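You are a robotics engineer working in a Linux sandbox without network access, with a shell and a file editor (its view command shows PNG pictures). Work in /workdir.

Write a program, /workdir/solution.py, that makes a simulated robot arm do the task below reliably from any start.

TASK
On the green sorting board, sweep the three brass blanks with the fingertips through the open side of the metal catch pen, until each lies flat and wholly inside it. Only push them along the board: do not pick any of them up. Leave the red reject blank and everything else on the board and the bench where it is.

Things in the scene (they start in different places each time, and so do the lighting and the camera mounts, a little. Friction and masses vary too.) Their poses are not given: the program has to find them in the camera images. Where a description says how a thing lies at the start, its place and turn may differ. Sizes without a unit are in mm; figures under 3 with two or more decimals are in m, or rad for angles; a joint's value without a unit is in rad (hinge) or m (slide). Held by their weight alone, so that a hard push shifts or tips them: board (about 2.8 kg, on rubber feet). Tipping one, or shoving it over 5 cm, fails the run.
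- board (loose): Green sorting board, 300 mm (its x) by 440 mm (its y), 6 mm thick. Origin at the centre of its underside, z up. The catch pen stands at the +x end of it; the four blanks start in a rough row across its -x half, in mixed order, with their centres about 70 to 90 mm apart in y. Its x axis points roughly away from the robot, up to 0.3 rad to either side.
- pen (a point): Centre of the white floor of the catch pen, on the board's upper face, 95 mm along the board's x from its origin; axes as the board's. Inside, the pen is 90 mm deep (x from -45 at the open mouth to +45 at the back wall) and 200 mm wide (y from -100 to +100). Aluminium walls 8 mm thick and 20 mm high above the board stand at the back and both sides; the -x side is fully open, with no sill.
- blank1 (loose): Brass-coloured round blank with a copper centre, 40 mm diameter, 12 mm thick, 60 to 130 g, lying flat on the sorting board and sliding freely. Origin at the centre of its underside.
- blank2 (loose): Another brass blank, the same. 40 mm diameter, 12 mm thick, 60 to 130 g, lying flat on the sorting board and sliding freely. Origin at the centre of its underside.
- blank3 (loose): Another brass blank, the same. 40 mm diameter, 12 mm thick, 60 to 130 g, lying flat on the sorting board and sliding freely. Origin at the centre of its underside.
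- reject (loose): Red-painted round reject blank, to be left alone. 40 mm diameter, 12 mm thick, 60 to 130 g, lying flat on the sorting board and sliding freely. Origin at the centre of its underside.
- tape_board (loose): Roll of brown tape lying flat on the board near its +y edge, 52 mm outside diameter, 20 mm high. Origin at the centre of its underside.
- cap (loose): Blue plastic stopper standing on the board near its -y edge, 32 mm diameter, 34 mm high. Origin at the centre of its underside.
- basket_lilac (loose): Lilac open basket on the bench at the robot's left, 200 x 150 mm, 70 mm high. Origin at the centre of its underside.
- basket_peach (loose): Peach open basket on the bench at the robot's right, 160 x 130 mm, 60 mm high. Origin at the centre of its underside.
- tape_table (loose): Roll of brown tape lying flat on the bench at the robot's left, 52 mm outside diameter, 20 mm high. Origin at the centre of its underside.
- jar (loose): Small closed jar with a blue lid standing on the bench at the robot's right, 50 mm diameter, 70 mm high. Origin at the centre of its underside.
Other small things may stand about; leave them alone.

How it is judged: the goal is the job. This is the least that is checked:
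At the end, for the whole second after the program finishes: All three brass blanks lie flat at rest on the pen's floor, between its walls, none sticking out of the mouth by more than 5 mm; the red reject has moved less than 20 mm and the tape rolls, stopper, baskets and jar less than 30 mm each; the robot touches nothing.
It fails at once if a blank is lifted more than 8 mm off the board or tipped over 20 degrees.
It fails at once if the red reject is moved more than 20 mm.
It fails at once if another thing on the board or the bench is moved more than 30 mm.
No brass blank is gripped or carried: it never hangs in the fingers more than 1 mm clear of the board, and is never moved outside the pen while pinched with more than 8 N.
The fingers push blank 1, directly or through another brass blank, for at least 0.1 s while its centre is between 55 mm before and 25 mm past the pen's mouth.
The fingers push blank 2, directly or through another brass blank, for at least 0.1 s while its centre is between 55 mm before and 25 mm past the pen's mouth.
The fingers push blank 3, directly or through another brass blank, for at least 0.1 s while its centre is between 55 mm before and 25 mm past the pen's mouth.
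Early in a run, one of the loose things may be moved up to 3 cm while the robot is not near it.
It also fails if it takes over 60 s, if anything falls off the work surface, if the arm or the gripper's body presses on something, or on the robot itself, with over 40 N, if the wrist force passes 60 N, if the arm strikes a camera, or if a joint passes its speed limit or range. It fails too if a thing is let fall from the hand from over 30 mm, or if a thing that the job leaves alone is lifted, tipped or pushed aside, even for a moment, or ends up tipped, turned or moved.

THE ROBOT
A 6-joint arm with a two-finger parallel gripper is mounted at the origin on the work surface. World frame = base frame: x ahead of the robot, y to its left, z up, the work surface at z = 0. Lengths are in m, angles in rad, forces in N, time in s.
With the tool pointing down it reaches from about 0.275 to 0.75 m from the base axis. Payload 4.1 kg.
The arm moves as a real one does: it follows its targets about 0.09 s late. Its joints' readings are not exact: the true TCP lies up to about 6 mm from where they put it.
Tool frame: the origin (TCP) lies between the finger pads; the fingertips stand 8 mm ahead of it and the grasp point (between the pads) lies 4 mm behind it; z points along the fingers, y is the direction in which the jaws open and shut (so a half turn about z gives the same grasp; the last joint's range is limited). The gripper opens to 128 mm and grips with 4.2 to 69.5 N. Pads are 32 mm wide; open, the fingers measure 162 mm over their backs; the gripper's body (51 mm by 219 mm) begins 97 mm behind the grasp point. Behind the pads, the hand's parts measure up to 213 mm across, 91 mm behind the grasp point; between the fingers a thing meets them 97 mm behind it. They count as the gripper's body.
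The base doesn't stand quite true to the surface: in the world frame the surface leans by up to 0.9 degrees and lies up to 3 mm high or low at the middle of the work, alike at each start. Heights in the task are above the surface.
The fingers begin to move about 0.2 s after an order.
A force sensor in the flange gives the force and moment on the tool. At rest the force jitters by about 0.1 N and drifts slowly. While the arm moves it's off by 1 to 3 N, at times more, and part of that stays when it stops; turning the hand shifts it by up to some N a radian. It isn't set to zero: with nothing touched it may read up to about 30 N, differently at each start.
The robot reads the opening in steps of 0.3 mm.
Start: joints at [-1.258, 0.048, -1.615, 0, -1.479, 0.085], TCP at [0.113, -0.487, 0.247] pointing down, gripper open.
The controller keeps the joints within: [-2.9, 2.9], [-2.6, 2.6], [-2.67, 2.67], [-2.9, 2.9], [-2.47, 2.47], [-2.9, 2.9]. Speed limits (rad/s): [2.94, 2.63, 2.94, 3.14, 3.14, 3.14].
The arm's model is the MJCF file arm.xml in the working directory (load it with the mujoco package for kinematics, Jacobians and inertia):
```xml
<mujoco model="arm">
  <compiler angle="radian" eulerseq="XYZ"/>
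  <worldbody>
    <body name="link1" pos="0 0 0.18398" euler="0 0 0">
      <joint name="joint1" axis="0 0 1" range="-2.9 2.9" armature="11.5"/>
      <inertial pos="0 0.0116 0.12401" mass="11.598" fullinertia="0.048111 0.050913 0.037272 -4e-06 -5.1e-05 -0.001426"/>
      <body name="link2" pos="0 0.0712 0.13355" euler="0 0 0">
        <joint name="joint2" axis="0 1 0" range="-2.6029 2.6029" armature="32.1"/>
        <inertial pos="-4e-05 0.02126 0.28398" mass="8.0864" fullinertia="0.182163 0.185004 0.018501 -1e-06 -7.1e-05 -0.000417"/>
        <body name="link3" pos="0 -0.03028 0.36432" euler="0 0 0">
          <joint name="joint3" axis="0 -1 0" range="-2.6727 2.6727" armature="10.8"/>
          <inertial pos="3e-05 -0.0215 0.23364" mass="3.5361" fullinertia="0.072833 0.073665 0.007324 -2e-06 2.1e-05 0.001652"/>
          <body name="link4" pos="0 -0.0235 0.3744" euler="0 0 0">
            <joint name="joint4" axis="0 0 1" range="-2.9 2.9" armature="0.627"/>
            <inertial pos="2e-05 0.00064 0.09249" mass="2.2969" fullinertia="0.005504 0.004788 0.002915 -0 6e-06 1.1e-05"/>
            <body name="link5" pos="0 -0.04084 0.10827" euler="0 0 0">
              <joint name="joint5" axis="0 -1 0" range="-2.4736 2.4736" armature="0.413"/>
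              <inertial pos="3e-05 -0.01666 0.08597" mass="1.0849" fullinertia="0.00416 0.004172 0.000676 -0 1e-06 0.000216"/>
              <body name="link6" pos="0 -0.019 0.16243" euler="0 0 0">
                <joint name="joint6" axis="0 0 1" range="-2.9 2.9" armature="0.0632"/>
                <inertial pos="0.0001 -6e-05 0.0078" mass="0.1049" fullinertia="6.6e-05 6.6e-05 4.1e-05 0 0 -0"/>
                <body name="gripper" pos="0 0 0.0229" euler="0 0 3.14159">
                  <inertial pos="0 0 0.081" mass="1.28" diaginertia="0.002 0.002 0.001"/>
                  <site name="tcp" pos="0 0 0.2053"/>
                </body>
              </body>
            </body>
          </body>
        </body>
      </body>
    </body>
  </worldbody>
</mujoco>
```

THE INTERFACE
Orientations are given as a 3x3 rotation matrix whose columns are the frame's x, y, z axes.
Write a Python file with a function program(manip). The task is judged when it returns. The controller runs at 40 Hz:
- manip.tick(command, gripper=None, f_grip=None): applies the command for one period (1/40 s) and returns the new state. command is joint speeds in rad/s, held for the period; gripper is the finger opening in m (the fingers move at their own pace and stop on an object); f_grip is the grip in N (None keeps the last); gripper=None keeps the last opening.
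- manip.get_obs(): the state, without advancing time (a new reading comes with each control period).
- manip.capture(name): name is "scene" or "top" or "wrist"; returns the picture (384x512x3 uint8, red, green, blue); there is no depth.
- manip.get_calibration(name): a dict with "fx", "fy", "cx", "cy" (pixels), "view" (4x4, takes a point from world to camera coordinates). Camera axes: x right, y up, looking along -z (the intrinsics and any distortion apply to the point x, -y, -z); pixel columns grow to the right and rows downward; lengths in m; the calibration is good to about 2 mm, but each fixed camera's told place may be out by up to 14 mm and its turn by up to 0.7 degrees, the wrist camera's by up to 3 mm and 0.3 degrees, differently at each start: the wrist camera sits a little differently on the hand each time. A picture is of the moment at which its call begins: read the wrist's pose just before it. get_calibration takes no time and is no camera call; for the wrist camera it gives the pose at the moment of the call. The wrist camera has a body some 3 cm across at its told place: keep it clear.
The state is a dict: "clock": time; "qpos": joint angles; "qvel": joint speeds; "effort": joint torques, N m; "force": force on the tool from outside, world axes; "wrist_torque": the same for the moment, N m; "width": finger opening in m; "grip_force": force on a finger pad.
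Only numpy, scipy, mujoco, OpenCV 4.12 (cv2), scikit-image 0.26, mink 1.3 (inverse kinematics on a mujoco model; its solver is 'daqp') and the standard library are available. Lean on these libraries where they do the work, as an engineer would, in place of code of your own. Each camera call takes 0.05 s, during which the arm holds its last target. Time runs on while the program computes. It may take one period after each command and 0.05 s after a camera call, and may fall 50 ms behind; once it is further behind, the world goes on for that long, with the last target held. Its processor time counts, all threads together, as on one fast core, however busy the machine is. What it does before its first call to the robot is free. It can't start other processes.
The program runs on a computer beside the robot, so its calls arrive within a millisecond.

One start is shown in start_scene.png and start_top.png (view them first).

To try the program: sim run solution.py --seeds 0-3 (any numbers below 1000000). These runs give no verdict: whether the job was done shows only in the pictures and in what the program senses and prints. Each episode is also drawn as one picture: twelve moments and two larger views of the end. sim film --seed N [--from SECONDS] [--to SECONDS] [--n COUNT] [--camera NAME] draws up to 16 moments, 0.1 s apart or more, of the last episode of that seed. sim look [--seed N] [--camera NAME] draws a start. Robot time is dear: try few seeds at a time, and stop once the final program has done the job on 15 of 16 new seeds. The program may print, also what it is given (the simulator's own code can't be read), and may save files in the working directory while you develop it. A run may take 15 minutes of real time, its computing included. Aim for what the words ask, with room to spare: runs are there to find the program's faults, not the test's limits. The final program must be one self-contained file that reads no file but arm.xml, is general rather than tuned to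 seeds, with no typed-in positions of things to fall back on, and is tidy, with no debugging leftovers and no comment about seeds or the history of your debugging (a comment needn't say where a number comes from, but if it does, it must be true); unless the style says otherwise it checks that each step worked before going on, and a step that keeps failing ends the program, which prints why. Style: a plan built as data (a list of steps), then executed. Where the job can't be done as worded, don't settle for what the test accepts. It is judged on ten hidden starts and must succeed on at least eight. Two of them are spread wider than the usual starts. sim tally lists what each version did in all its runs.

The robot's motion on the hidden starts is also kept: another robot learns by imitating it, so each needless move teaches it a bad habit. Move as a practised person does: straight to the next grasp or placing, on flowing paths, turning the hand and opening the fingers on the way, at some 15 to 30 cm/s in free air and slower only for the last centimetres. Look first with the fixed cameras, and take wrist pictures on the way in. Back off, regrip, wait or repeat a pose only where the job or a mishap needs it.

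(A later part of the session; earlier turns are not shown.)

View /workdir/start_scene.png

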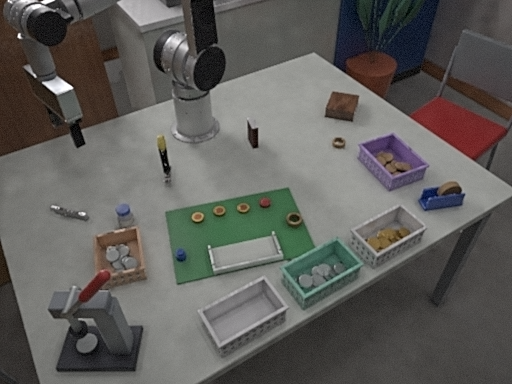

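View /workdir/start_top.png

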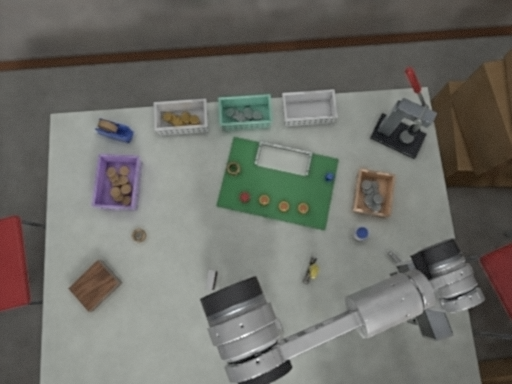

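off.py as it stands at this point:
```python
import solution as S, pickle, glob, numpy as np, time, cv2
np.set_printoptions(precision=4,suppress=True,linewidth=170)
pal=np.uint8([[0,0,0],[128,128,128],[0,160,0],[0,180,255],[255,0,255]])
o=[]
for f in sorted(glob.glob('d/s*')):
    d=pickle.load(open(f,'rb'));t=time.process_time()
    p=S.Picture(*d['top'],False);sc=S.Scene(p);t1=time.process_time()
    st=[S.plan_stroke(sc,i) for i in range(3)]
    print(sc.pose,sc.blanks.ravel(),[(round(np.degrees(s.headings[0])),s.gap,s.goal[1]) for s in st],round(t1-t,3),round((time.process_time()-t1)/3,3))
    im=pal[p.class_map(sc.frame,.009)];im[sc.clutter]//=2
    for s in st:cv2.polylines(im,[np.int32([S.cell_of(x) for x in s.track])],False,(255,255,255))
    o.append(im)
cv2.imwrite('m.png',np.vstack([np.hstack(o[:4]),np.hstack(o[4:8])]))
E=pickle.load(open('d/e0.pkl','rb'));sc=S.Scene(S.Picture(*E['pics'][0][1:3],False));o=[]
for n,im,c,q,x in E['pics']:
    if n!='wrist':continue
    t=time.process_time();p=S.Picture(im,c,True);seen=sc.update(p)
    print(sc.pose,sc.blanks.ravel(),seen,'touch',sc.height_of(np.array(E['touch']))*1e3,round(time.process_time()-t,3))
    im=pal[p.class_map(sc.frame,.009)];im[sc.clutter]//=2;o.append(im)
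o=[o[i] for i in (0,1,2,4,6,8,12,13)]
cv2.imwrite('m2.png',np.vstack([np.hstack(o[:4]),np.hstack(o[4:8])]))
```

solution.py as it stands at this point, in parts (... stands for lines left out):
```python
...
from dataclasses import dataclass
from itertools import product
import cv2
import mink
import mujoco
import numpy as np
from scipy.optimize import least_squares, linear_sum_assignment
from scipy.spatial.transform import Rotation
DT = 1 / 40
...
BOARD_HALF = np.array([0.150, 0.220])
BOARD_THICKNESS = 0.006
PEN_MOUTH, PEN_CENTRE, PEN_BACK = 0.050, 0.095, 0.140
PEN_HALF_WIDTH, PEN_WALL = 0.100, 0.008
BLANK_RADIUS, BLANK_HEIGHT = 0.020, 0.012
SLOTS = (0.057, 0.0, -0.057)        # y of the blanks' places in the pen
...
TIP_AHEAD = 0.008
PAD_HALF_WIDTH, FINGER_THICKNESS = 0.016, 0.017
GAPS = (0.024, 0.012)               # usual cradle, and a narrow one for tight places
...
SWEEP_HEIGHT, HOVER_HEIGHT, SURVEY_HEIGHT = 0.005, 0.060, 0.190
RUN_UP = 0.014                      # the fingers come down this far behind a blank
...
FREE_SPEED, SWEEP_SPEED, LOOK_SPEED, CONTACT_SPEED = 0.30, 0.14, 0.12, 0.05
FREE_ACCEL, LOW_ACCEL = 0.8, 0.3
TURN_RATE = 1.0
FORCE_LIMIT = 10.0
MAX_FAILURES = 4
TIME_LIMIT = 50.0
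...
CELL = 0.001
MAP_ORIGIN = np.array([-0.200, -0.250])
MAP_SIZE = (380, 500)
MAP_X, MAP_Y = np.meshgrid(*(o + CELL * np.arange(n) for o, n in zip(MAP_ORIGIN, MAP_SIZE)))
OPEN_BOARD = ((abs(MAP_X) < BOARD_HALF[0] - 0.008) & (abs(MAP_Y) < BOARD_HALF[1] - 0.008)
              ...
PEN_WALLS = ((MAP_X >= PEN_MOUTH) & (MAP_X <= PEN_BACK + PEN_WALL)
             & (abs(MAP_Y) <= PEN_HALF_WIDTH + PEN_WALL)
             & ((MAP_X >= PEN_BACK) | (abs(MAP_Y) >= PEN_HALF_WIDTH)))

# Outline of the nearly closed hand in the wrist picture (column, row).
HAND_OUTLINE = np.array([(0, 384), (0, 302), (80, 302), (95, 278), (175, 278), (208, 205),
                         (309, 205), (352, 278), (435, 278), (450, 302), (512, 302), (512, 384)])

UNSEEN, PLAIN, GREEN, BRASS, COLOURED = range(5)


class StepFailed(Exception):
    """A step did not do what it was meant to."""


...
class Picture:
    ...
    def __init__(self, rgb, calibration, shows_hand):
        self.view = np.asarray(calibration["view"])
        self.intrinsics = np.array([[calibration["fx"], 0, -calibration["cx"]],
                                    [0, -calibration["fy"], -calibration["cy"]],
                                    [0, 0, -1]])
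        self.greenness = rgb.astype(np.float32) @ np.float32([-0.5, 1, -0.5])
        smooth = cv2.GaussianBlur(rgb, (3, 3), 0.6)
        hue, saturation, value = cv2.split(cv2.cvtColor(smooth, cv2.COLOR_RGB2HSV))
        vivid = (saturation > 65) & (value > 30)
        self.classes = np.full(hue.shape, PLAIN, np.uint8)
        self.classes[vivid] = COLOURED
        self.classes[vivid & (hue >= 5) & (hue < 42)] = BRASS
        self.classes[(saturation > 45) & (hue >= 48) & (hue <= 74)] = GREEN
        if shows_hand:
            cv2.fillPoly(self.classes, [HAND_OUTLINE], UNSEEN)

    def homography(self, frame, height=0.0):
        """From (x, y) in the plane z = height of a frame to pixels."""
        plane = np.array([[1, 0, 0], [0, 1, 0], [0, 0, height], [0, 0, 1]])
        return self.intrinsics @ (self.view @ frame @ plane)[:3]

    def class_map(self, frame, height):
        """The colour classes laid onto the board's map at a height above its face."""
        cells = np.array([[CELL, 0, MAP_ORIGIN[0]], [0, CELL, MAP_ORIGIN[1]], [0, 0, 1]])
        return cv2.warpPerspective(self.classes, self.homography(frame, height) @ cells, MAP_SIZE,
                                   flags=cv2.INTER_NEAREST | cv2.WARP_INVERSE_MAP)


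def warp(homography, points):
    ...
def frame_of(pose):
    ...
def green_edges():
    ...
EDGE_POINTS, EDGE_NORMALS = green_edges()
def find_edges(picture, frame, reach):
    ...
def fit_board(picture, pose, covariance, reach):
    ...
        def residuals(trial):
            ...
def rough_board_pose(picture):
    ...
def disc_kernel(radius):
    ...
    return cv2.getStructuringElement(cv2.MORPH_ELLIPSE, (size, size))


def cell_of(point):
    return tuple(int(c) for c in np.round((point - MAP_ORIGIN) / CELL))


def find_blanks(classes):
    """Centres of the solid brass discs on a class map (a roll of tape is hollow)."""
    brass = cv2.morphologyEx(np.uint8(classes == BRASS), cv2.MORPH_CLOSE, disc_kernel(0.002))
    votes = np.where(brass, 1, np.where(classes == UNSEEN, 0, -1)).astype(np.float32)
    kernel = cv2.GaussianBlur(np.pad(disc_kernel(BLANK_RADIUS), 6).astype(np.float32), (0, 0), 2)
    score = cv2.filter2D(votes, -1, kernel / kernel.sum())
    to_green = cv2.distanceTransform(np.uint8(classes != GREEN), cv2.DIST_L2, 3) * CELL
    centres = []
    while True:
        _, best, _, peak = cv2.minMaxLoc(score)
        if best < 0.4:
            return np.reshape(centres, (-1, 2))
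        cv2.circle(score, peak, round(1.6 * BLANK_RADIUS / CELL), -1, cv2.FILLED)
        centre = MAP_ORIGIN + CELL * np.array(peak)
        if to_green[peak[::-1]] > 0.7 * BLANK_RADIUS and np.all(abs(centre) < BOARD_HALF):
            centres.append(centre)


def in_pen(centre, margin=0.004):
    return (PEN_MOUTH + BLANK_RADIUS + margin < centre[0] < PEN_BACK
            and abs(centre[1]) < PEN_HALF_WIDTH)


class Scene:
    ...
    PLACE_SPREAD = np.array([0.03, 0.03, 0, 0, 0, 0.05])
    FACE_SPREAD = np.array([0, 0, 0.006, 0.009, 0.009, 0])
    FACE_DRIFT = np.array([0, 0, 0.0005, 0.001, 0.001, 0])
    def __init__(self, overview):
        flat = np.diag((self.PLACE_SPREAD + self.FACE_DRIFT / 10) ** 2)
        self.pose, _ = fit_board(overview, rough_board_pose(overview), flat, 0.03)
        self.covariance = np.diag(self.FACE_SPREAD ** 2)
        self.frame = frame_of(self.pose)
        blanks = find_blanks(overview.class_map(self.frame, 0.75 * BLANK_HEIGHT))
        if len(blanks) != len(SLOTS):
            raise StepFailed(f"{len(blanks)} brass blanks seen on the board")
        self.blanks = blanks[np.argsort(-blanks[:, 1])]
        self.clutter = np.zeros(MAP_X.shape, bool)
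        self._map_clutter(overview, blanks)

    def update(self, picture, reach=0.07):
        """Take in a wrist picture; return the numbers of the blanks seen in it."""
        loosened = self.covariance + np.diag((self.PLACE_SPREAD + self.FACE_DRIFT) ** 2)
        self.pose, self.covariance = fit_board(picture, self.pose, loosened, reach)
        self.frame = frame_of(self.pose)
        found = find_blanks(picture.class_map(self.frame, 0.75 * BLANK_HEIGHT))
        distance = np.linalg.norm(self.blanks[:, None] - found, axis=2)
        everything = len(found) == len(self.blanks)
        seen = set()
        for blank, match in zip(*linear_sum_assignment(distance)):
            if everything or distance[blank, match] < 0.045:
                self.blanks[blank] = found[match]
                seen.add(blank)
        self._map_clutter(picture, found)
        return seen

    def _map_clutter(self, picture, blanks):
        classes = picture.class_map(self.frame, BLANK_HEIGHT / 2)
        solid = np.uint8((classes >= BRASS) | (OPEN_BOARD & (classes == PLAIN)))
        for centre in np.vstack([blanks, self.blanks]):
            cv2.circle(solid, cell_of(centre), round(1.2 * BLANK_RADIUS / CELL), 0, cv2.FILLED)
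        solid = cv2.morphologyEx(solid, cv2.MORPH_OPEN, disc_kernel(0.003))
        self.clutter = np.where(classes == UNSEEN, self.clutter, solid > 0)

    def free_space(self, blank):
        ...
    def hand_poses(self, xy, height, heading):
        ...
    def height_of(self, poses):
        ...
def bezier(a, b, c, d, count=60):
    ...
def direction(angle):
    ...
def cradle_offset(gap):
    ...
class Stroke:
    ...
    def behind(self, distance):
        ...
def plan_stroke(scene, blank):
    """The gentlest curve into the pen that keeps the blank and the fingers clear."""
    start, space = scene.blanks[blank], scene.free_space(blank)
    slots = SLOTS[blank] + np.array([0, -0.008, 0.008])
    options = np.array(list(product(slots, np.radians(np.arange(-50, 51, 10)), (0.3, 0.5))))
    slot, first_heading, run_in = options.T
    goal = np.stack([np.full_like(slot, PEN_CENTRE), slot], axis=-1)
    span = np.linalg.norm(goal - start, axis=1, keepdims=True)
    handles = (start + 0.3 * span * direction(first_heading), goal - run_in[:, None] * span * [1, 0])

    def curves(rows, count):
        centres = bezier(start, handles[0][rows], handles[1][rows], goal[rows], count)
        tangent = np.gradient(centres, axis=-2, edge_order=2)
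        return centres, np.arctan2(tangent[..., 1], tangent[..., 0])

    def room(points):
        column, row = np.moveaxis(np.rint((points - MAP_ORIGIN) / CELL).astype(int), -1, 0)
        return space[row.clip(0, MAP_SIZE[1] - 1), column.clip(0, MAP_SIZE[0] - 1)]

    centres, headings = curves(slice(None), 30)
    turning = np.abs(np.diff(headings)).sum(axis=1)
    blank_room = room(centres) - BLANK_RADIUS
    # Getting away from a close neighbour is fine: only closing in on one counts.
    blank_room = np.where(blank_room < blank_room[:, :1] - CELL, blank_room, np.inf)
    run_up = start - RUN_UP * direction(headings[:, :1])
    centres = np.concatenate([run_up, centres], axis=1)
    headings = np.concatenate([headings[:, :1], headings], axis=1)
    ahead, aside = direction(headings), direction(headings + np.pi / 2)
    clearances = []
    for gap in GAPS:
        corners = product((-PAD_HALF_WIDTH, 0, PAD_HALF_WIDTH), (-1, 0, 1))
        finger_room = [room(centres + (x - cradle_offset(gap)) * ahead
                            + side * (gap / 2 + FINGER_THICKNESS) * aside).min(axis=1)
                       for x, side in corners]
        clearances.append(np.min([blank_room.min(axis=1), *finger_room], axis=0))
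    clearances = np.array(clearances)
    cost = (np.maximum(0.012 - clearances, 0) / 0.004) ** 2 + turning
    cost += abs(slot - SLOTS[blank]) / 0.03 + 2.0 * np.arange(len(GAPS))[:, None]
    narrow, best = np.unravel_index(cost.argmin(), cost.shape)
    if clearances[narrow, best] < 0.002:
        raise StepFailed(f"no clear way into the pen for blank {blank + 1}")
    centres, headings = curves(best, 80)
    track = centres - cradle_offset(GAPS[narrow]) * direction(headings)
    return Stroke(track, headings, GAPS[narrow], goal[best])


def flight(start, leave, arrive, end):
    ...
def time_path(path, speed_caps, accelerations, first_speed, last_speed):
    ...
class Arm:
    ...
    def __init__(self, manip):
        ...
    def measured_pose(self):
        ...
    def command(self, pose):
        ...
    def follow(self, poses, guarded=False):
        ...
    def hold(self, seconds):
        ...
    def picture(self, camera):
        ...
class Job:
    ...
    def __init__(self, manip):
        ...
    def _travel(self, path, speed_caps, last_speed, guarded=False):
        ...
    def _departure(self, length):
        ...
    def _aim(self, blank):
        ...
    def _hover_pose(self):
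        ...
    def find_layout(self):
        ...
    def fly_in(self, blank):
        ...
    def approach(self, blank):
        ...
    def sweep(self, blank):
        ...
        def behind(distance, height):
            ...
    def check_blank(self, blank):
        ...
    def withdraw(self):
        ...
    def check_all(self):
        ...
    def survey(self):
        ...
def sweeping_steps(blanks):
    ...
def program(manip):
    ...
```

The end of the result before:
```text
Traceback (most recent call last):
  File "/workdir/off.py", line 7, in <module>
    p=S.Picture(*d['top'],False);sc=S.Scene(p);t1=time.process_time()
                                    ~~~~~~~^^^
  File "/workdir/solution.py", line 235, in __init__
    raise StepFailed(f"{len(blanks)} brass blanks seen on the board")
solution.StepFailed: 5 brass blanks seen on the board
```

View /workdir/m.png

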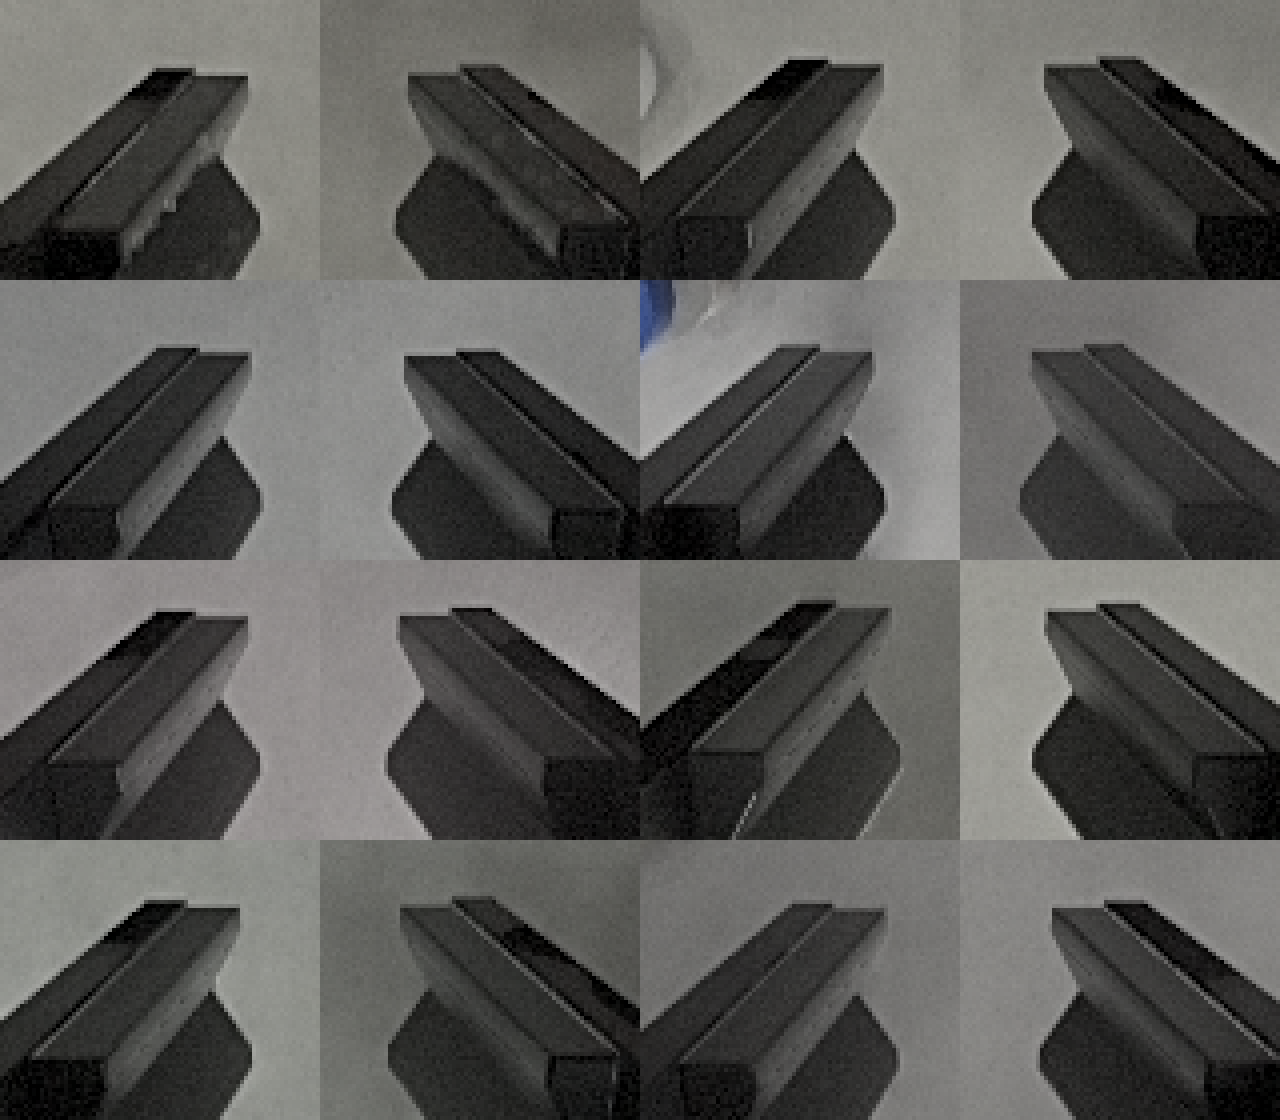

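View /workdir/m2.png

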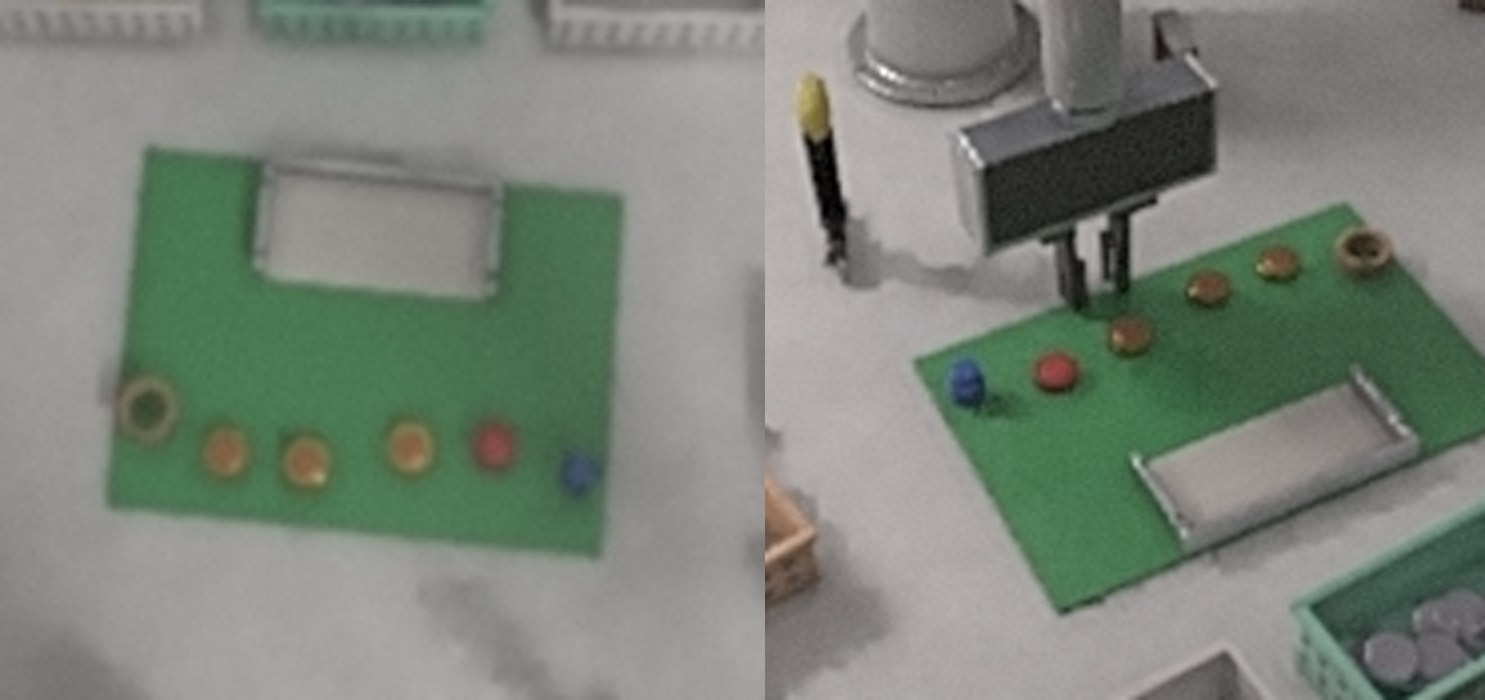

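```bash
cd /workdir; cat > off2.py <<'E'
import solution as S, pickle, glob, numpy as np, time, cv2
np.set_printoptions(precision=3,suppress=True,linewidth=170)
pal=np.uint8([[0,0,0],[128,128,128],[0,160,0],[0,180,255],[255,0,255]])
cells = np.array([[S.CELL, 0, S.MAP_ORIGIN[0]], [0, S.CELL, S.MAP_ORIGIN[1]], [0, 0, 1]])
o=[]
for f in sorted(glob.glob('d/s*')):
    d=pickle.load(open(f,'rb'));p=S.Picture(*d['top'],False);F=S.frame_of(S.rough_board_pose(p))
    w=cv2.warpPerspective(d['top'][0],p.homography(F,.009)@cells,S.MAP_SIZE,flags=17)
    cm=p.class_map(F,.009);o.append(np.hstack([w[...,::-1],pal[cm]])[:,np.r_[30:230,410:610]])
    h=cv2.cvtColor(w,cv2.COLOR_RGB2HSV);print(f)
    for b in S.find_blanks(cm):
        r=np.hypot(S.MAP_X-b[0],S.MAP_Y-b[1]);print('  ',b,[np.median(h[(r>=a)&(r<c)],0) for a,c in((0,.008),(.008,.013),(.013,.018))])
cv2.imwrite('m.png',np.vstack([np.hstack(o[:4]),np.hstack(o[4:8])]))
E
python off2.py
```

View /workdir/m.png

```text
d/s0_742693.pkl
   [-0.072  0.035] [array([ 14., 136., 156.]), array([ 17., 119., 154.]), array([ 23.,  96., 152.])]
   [-0.082 -0.035] [array([ 14., 135., 159.]), array([ 17. , 118.5, 160. ]), array([ 23.,  96., 157.])]
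   [-0.073  0.12 ] [array([ 14., 138., 140.]), array([ 17., 120., 141.]), array([ 23.,  97., 140.])]
   [0.035 0.19 ] [array([ 41., 116.,  65.]), array([ 32., 105.,  73.]), array([ 27.,  83., 103.])]
   [-0.074 -0.115] [array([  2., 131., 161.]), array([  4., 123., 144.]), array([ 10., 108., 121.])]
d/s1_48759.pkl
   [-0.086  0.041] [array([ 14., 137., 105.]), array([ 18., 124., 101.]), array([ 26., 103.,  94.])]
   [-0.096 -0.121] [array([ 14., 127., 147.]), array([ 18., 117., 138.]), array([ 26.,  96., 127.])]
   [-0.092  0.122] [array([ 14., 137., 110.]), array([ 18., 124., 104.]), array([ 27., 101.,  97.])]
   [-0.077 -0.044] [array([  3., 140., 129.]), array([  6., 133., 115.]), array([ 13., 114.,  99.])]
d/s2_48787.pkl
   [0.081 0.191] [array([ 38., 133.,  44.]), array([ 31., 106.,  58.]), array([26., 81., 88.])]
   [-0.092 -0.04 ] [array([ 14., 156.,  84.]), array([ 17., 132.,  90.]), array([ 23., 102.,  92.])]
   [-0.071  0.122] [array([ 14., 153., 100.]), array([ 18., 126., 107.]), array([ 24.,  99., 109.])]
   [-0.087  0.041] [array([ 14., 150.,  97.]), array([ 17., 126., 103.]), array([ 24.,  99., 102.])]
   [-0.082 -0.118] [array([  2., 148.,  85.]), array([  4., 141.,  77.]), array([  9., 120.,  69.])]
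d/s3_48794.pkl
   [-0.089  0.044] [array([ 14., 138., 144.]), array([ 17., 122., 139.]), array([ 24., 100., 133.])]
   [-0.09 -0.12] [array([ 14., 135., 144.]), array([ 17., 121., 137.]), array([ 24., 100., 127.])]
   [-0.083 -0.046] [array([ 14., 138., 137.]), array([ 17., 122., 133.]), array([ 25.,  99., 127.])]
   [-0.095  0.118] [array([  2., 141., 169.]), array([  5., 134., 148.]), array([ 11., 119., 120.])]
d/s4_48799.pkl
   [-0.08 -0.12] [array([ 15., 140., 109.]), array([ 17., 124., 107.]), array([ 23., 104.,  99.])]
   [-0.072 -0.039] [array([ 14.5, 137. , 120. ]), array([ 18., 123., 115.]), array([ 24., 101., 106.])]
   [-0.085  0.044] [array([ 15., 137., 135.]), array([ 18., 122., 130.]), array([ 25., 100., 122.])]
   [0.031 0.185] [array([ 41., 116.,  55.]), array([34., 97., 67.]), array([29., 74., 95.])]
   [-0.069  0.125] [array([  2., 145., 159.]), array([  4., 138., 144.]), array([  9., 119., 126.])]
d/s5_50487.pkl
   [-0.097 -0.034] [array([ 16., 145., 105.]), array([ 19., 123., 108.]), array([ 28.,  98., 105.])]
   [-0.087  0.119] [array([ 16., 143., 110.]), array([ 20., 121., 114.]), array([ 29.,  96., 111.])]
   [-0.098 -0.12 ] [array([ 16., 142., 109.]), array([ 20., 120., 109.]), array([ 29.,  97., 106.])]
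   [-0.087  0.046] [array([  2., 141., 141.]), array([  5., 134., 124.]), array([ 12., 116., 103.])]
d/s6_50613.pkl
   [-0.092  0.039] [array([ 15., 149.,  93.]), array([ 19., 124.,  98.]), array([ 28.,  95., 100.])]
   [-0.091 -0.116] [array([ 15., 145., 109.]), array([ 19. , 119.5, 115. ]), array([ 27.,  91., 118.])]
   [-0.07   0.123] [array([ 16., 146., 107.]), array([ 19., 122., 113.]), array([ 28.,  92., 117.])]
   [-0.076 -0.04 ] [array([  2., 147., 131.]), array([  4., 137., 119.]), array([ 10., 118., 100.])]
d/s7_50757.pkl
   [-0.079 -0.045] [array([ 15., 121., 133.]), array([ 18., 107., 128.]), array([ 25.,  86., 123.])]
   [-0.1    0.046] [array([ 15., 118., 129.]), array([ 19., 106., 123.]), array([ 26. ,  85.5, 116. ])]
   [-0.099  0.117] [array([ 14.5, 115. , 127. ]), array([ 18., 103., 120.]), array([ 27.,  85., 110.])]
   [-0.071 -0.118] [array([  4., 116., 127.]), array([  6., 107., 115.]), array([13., 90., 97.])]
```

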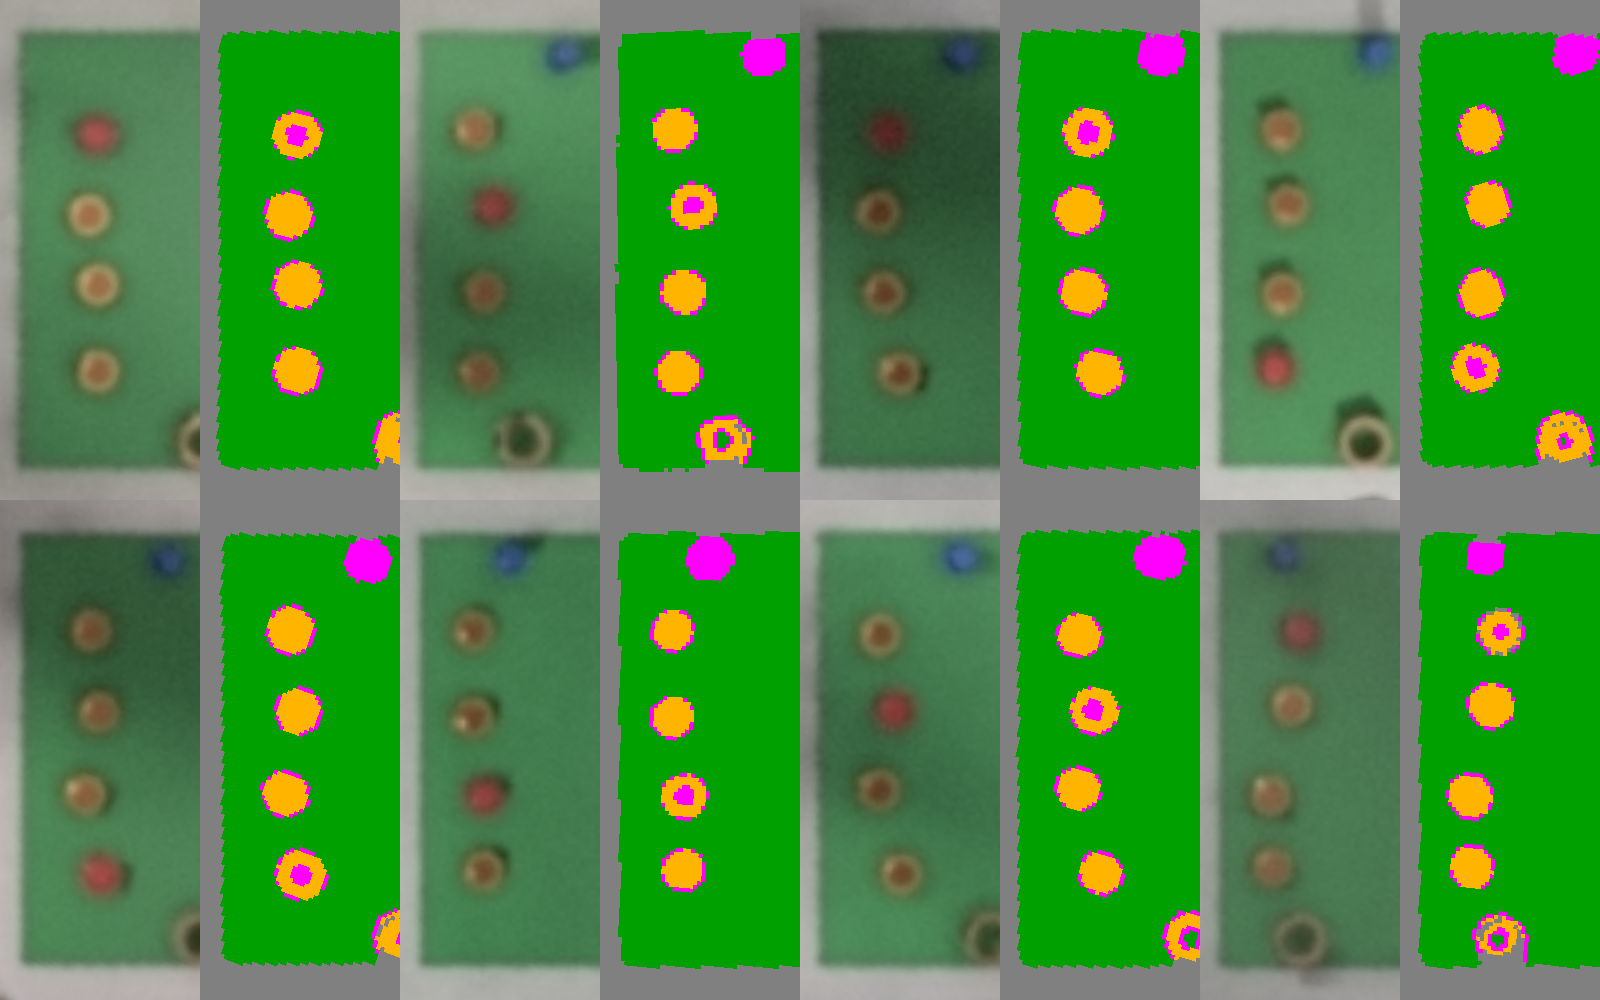

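```bash
cd /workdir; python - <<'E'
s=open('solution.py').read()
s=s.replace("UNSEEN, PLAIN, GREEN, BRASS, COLOURED = range(5)","""# Colour classes. Hues are in OpenCV's units, with the reds below zero.
UNSEEN, PLAIN, GREEN, WARM, COLOURED = range(5)
RED_BELOW_HUE, COPPER_BELOW_HUE = 10, 26""")
s=s.replace("""        vivid = (saturation > 65) & (value > 30)
""","""        self.hue = hue = (hue.astype(np.int16) + 30) % 180 - 30
        vivid = (saturation > 60) & (value > 30)
""")
s=s.replace("self.classes[vivid & (hue >= 5) & (hue < 42)] = BRASS","self.classes[vivid & (hue > -15) & (hue < 42)] = WARM")
a=s.index("    def class_map");b=s.index("def warp(")
s=s[:a]+'''    def mapped(self, layer, frame, height):
        """A layer of the picture laid onto the board's map, at a height above its face."""
        cells = np.array([[CELL, 0, MAP_ORIGIN[0]], [0, CELL, MAP_ORIGIN[1]], [0, 0, 1]])
        return cv2.warpPerspective(layer, self.homography(frame, height) @ cells, MAP_SIZE,
                                   flags=cv2.INTER_NEAREST | cv2.WARP_INVERSE_MAP)


'''+s[b:]
a=s.index("def find_blanks");b=s.index("def in_pen(")
s=s[:a]+'''def find_blanks(picture, frame):
    """Centres of the warm-coloured discs that are neither red nor hollow like a roll of tape."""
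    classes, hue = (picture.mapped(layer, frame, 0.75 * BLANK_HEIGHT)
                    for layer in (picture.classes, picture.hue))
    warm = cv2.morphologyEx(np.uint8(classes == WARM), cv2.MORPH_CLOSE, disc_kernel(0.002))
    votes = np.where(warm, 1, np.where(classes == UNSEEN, 0, -1)).astype(np.float32)
    kernel = cv2.GaussianBlur(np.pad(disc_kernel(BLANK_RADIUS), 6).astype(np.float32), (0, 0), 2)
    score = cv2.filter2D(votes, -1, kernel / kernel.sum())
    score[(abs(MAP_X) > BOARD_HALF[0]) | (abs(MAP_Y) > BOARD_HALF[1])] = -1

    def within(layer, cell, radius):
        disc = disc_kernel(radius) > 0
        (column, row), half = cell, len(disc) // 2
        return layer[row - half:row + half + 1, column - half:column + half + 1][disc]

    centres = []
    while True:
        _, best, _, peak = cv2.minMaxLoc(score)
        if best < 0.4:
            return np.reshape(centres, (-1, 2))
        cv2.circle(score, peak, round(1.6 * BLANK_RADIUS / CELL), -1, cv2.FILLED)
        red = np.median(within(hue, peak, 0.018)) < RED_BELOW_HUE
        hollow = (np.median(within(hue, peak, 0.008)) > COPPER_BELOW_HUE
                  or np.mean(within(classes, peak, 0.015) == GREEN) > 0.02)
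        #DBG
        if not red and not hollow:
            centres.append(MAP_ORIGIN + CELL * np.array(peak))


'''+s[b:]
s=s.replace("find_blanks(overview.class_map(self.frame, 0.75 * BLANK_HEIGHT))","find_blanks(overview, self.frame)")
s=s.replace("find_blanks(picture.class_map(self.frame, 0.75 * BLANK_HEIGHT))","find_blanks(picture, self.frame)")
s=s.replace("picture.class_map(self.frame, BLANK_HEIGHT / 2)","picture.mapped(picture.classes, self.frame, BLANK_HEIGHT / 2)").replace("classes >= BRASS","classes >= WARM")
s=s.replace("        #DBG\n","")
open('solution.py','w').write(s)
E
cat > mkdbg.sh <<'E'
sed 's/^        if not red and not hollow:/        print("     disc",peak,round(best,2),np.median(within(hue, peak, 0.018)),np.median(within(hue, peak, 0.008)),red,hollow)\n&/' solution.py > sdbg.py
E
sh mkdbg.sh; sed -i 's/p.class_map(/p.mapped(p.classes,/; s/import solution as/import sdbg as/' off.py; python off.py
```

View /workdir/m.png

View /workdir/m2.png

```text
     disc (125, 135) 0.98 7.0 2.0 True False
     disc (126, 284) 0.97 20.0 15.0 False False
     disc (117, 214) 0.97 19.0 14.0 False False
     disc (126, 369) 0.96 20.0 15.0 False False
     disc (232, 441) 0.9 29.0 40.0 False True
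[ 0.5577 -0.1133  0.006   0.      0.     -0.299 ] [-0.074  0.119 -0.074  0.034 -0.083 -0.036] [(-40, 0.024, np.float64(0.057)), (-10, 0.024, np.float64(0.0)), (-10, 0.024, np.float64(-0.057))] 0.027 0.003
     disc (122, 206) 0.97 8.0 3.0 True False
     disc (114, 292) 0.92 21.0 15.0 False False
     disc (103, 129) 0.9 21.0 14.0 False False
     disc (108, 372) 0.87 22.0 15.0 False False
     disc (155, 440) 0.44 40.0 49.0 False True
[ 0.619  -0.0447  0.006  -0.      0.      0.0506] [-0.092  0.122 -0.086  0.042 -0.097 -0.121] [(-30, 0.024, np.float64(0.057)), (-20, 0.024, np.float64(0.0)), (10, 0.024, np.float64(-0.049))] 0.022 0.002
     disc (277, 441) 1.0 29.0 37.0 False True
     disc (117, 133) 0.99 6.0 2.0 True False
     disc (108, 211) 0.97 19.0 14.0 False False
     disc (129, 374) 0.94 20.0 15.0 False False
     disc (112, 293) 0.94 19.0 14.0 False False
[ 0.5806  0.0783  0.006  -0.      0.     -0.2439] [-0.071  0.124 -0.088  0.043 -0.092 -0.039] [(-40, 0.024, np.float64(0.057)), (-20, 0.024, np.float64(0.0)), (-10, 0.024, np.float64(-0.057))] 0.021 0.002
     disc (104, 368) 0.98 7.0 2.0 True False
     disc (110, 293) 0.92 20.0 14.0 False False
     disc (109, 129) 0.92 21.0 14.0 False False
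     disc (116, 204) 0.9 20.0 14.0 False False
     disc (193, 437) 0.73 33.0 44.0 False True
[ 0.4893  0.1376  0.006  -0.      0.      0.2723] [-0.09   0.043 -0.084 -0.046 -0.091 -0.121] [(10, 0.024, np.float64(0.057)), (20, 0.024, np.float64(0.0)), (20, 0.024, np.float64(-0.057))] 0.022 0.002
     disc (130, 374) 0.99 6.0 2.0 True False
     disc (119, 129) 0.97 20.0 15.0 False False
     disc (127, 210) 0.93 21.0 15.0 False False
     disc (114, 293) 0.92 20.0 15.0 False False
     disc (230, 436) 0.89 31.0 40.0 False True
[ 0.535   0.1145  0.006  -0.      0.     -0.2612] [-0.086  0.043 -0.073 -0.04  -0.081 -0.121] [(10, 0.024, np.float64(0.057)), (20, 0.024, np.float64(0.0)), (30, 0.024, np.float64(-0.057))] 0.023 0.002
     disc (113, 295) 0.94 8.0 2.0 True False
     disc (103, 216) 0.8 23.0 16.0 False False
     disc (112, 368) 0.78 23.0 16.0 False False
     disc (103, 129) 0.76 23.0 16.0 False False
     disc (274, 436) 0.62 35.0 46.0 False True
[ 0.5487  0.1037  0.006  -0.      0.     -0.1411] [-0.088  0.118 -0.097 -0.034 -0.097 -0.121] [(-20, 0.024, np.float64(0.057)), (10, 0.024, np.float64(0.0)), (30, 0.024, np.float64(-0.057))] 0.025 0.003
     disc (124, 210) 0.98 6.0 2.0 True False
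     disc (108, 289) 0.88 22.0 16.0 False False
     disc (109, 135) 0.87 23.0 16.0 False False
     disc (130, 373) 0.83 23.0 16.0 False False
[ 0.5969  0.0956  0.006  -0.      0.     -0.1566] [-0.07   0.123 -0.092  0.039 -0.091 -0.115] [(-40, 0.024, np.float64(0.057)), (-20, 0.024, np.float64(0.0)), (10, 0.024, np.float64(-0.057))] 0.022 0.003
     disc (130, 133) 0.94 10.0 4.0 False False
     disc (121, 206) 0.94 21.0 15.0 False False
     disc (100, 297) 0.89 21.0 16.0 False False
     disc (101, 369) 0.87 21.0 15.0 False False
Traceback (most recent call last):
  File "/workdir/off.py", line 7, in <module>
    p=S.Picture(*d['top'],False);sc=S.Scene(p);t1=time.process_time()
                                    ~~~~~~~^^^
  File "/workdir/sdbg.py", line 249, in __init__
    raise StepFailed(f"{len(blanks)} brass blanks seen on the board")
sdbg.StepFailed: 4 brass blanks seen on the board
```

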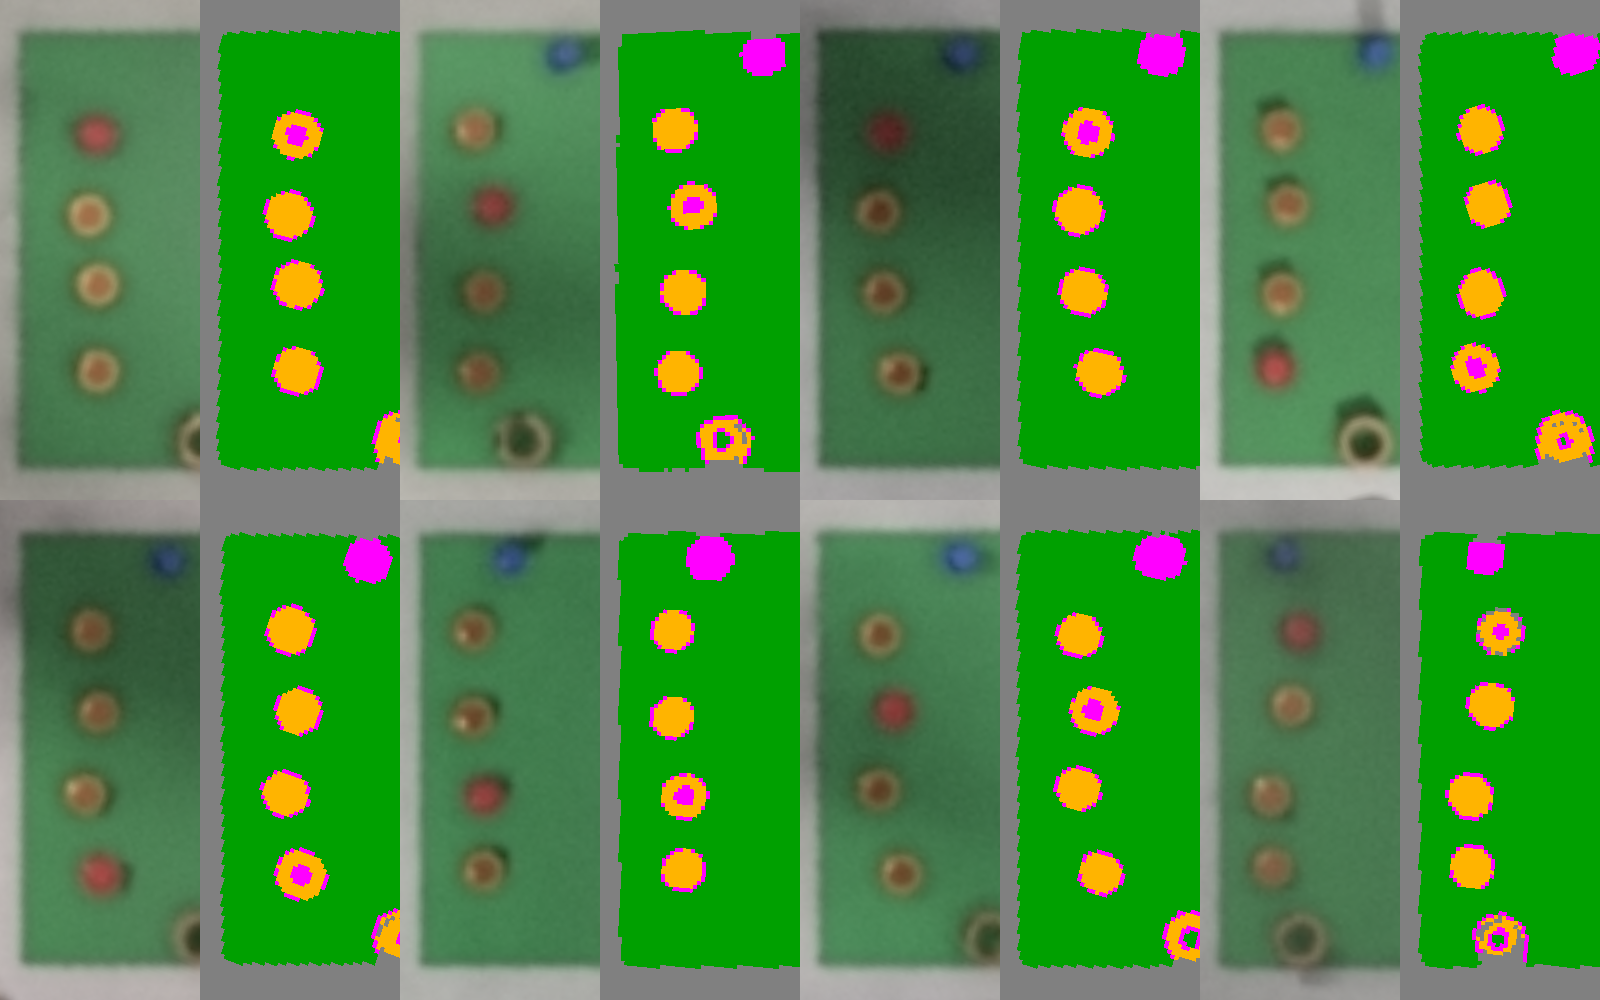

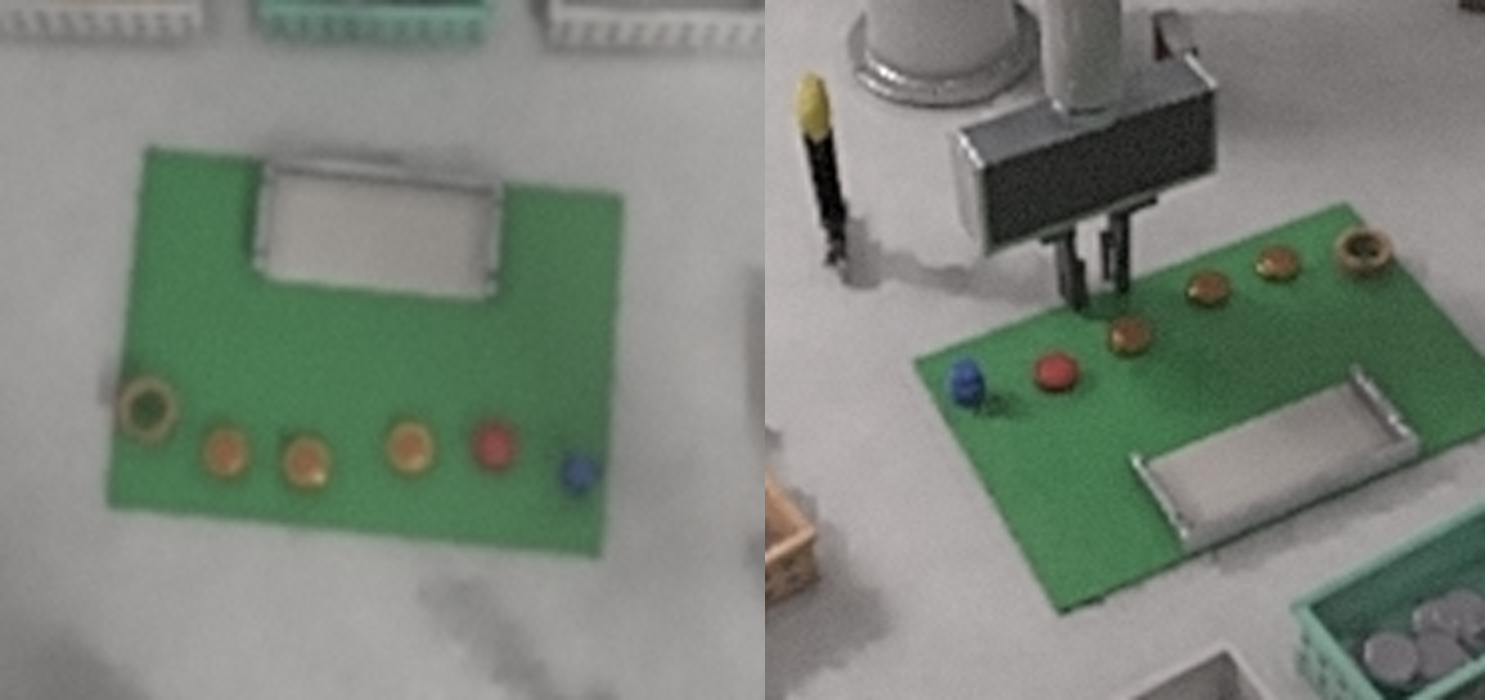

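```bash
cd /workdir; sed -i 's/within(hue, peak, 0.018)/within(hue, peak, 0.017)/; s/= 10, 26/= 12, 26/; s/(0.3, 0.5))))/(0.3, 0.45, 0.6))))/' solution.py; sed -i 's/0.018/0.017/' mkdbg.sh; sh mkdbg.sh; python off.py 2>&1 | tail -n +42
```

```text
     disc (130, 133) 0.94 8.0 4.0 True False
     disc (121, 206) 0.94 20.0 15.0 False False
     disc (100, 297) 0.89 20.0 16.0 False False
     disc (101, 369) 0.87 20.0 15.0 False False
[ 0.5488 -0.0252  0.006  -0.      0.     -0.0668] [-0.099  0.119 -0.1    0.047 -0.079 -0.044] [(-30, 0.024, np.float64(0.057)), (-20, 0.024, np.float64(0.0)), (-10, 0.024, np.float64(-0.057))] 0.02 0.003
     disc (121, 206) 0.94 20.0 15.0 False False
     disc (130, 133) 0.94 8.0 4.0 True False
     disc (100, 297) 0.91 20.0 16.0 False False
     disc (101, 368) 0.87 20.0 15.0 False False
     disc (129, 132) 0.9 0.0 0.0 True False
     disc (101, 368) 0.88 14.0 10.0 False False
     disc (100, 297) 0.84 14.0 10.0 False False
     disc (120, 206) 0.82 14.0 10.0 False False
[ 0.5564 -0.0179  0.0088 -0.0015 -0.0112 -0.072 ] [-0.099  0.118 -0.1    0.047 -0.08  -0.044] {np.int64(0), np.int64(1), np.int64(2)} touch [-0.1892 -0.842  -0.9846 -0.2439 -0.5945] 0.02
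     disc (129, 132) 0.88 0.0 0.0 True False
     disc (101, 368) 0.88 13.0 10.0 False False
     disc (120, 206) 0.84 13.0 10.0 False False
     disc (100, 297) 0.84 13.0 10.0 False False
     disc (127, 429) 0.45 19.0 20.0 False True
[ 0.5564 -0.0182  0.0088 -0.0012 -0.0116 -0.0726] [-0.099  0.118 -0.1    0.047 -0.08  -0.044] {np.int64(0), np.int64(1), np.int64(2)} touch [-0.1279 -0.8121 -1.0057 -0.2232 -0.6245] 0.018
     disc (129, 131) 0.88 0.0 0.0 True False
     disc (101, 368) 0.86 13.0 10.0 False False
     disc (99, 297) 0.84 13.0 10.0 False False
     disc (120, 206) 0.83 13.0 10.0 False False
[ 0.5565 -0.0185  0.0088 -0.001  -0.012  -0.0729] [-0.099  0.118 -0.101  0.047 -0.08  -0.044] {np.int64(0), np.int64(1), np.int64(2)} touch [-0.064  -0.7804 -1.0277 -0.2022 -0.6566] 0.018
     disc (129, 131) 0.89 0.0 0.0 True False
     disc (120, 206) 0.85 12.0 10.0 False False
     disc (99, 297) 0.83 12.0 10.0 False False
     disc (100, 368) 0.68 10.0 10.0 True False
[ 0.5565 -0.0184  0.0088 -0.001  -0.012  -0.0731] [-0.099  0.118 -0.101  0.047 -0.08  -0.044] {np.int64(1), np.int64(2)} touch [-0.0524 -0.7728 -1.0318 -0.201  -0.6652] 0.018
     disc (129, 131) 0.89 0.0 0.0 True False
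     disc (120, 206) 0.84 12.0 10.0 False False
     disc (99, 297) 0.83 12.0 10.0 False False
[ 0.5566 -0.018   0.0088 -0.001  -0.012  -0.073 ] [-0.099  0.118 -0.101  0.047 -0.08  -0.044] {np.int64(1), np.int64(2)} touch [-0.0587 -0.7809 -1.0375 -0.2043 -0.6679] 0.018
     disc (119, 205) 0.86 12.0 10.0 False False
     disc (100, 367) 0.84 12.0 10.0 False False
     disc (99, 296) 0.82 12.0 10.0 False False
[ 0.5567 -0.0169  0.0088 -0.0014 -0.0124 -0.0713] [-0.1    0.117 -0.101  0.046 -0.081 -0.045] {np.int64(0), np.int64(1), np.int64(2)} touch [-0.0507 -0.7222 -1.0254 -0.2598 -0.7256] 0.018
     disc (119, 205) 0.85 12.0 10.0 False False
     disc (100, 367) 0.84 12.0 10.0 False False
     disc (99, 296) 0.83 12.0 10.0 False False
[ 0.5567 -0.017   0.0088 -0.0017 -0.0126 -0.0709] [-0.1    0.117 -0.101  0.046 -0.081 -0.045] {np.int64(0), np.int64(1), np.int64(2)} touch [-0.045  -0.688  -1.019  -0.2914 -0.7593] 0.018
[ 0.5557 -0.0177  0.0089 -0.0017 -0.0128 -0.0712] [-0.1    0.117 -0.101  0.046 -0.081 -0.045] set() touch [-0.0364 -0.6722 -1.0321 -0.314  -0.7969] 0.018
[ 0.5557 -0.0178  0.0089 -0.0017 -0.0129 -0.071 ] [-0.1    0.117 -0.101  0.046 -0.081 -0.045] set() touch [-0.0344 -0.6694 -1.0352 -0.3182 -0.8044] 0.018
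[ 0.5557 -0.018   0.0089 -0.0016 -0.0134 -0.0724] [-0.1    0.117 -0.101  0.046 -0.081 -0.045] set() touch [ 0.0424 -0.6168 -1.0585 -0.3092 -0.8584] 0.018
[ 0.5557 -0.018   0.0089 -0.0015 -0.0136 -0.0721] [-0.1    0.117 -0.101  0.046 -0.081 -0.045] set() touch [ 0.069  -0.5984 -1.0679 -0.3078 -0.8797] 0.018
[ 0.5555 -0.0181  0.0088 -0.0017 -0.0136 -0.0719] [-0.1    0.117 -0.101  0.046 -0.081 -0.045] set() touch [ 0.1579 -0.4822 -0.9441 -0.2202 -0.7719] 0.018
[ 0.5555 -0.0181  0.0087 -0.002  -0.0135 -0.0712] [-0.1    0.117 -0.101  0.046 -0.081 -0.045] set() touch [ 0.2028 -0.4071 -0.8621 -0.1786 -0.709 ] 0.017
     disc (131, 133) 0.88 1.0 1.0 True False
     disc (100, 367) 0.86 13.0 10.0 False False
[ 0.5557 -0.0174  0.0081 -0.0019 -0.0147 -0.0716] [-0.1    0.117 -0.101  0.046 -0.081 -0.045] {np.int64(0)} touch [ 1.0007  0.3672 -0.2571  0.4579 -0.1961] 0.02
```

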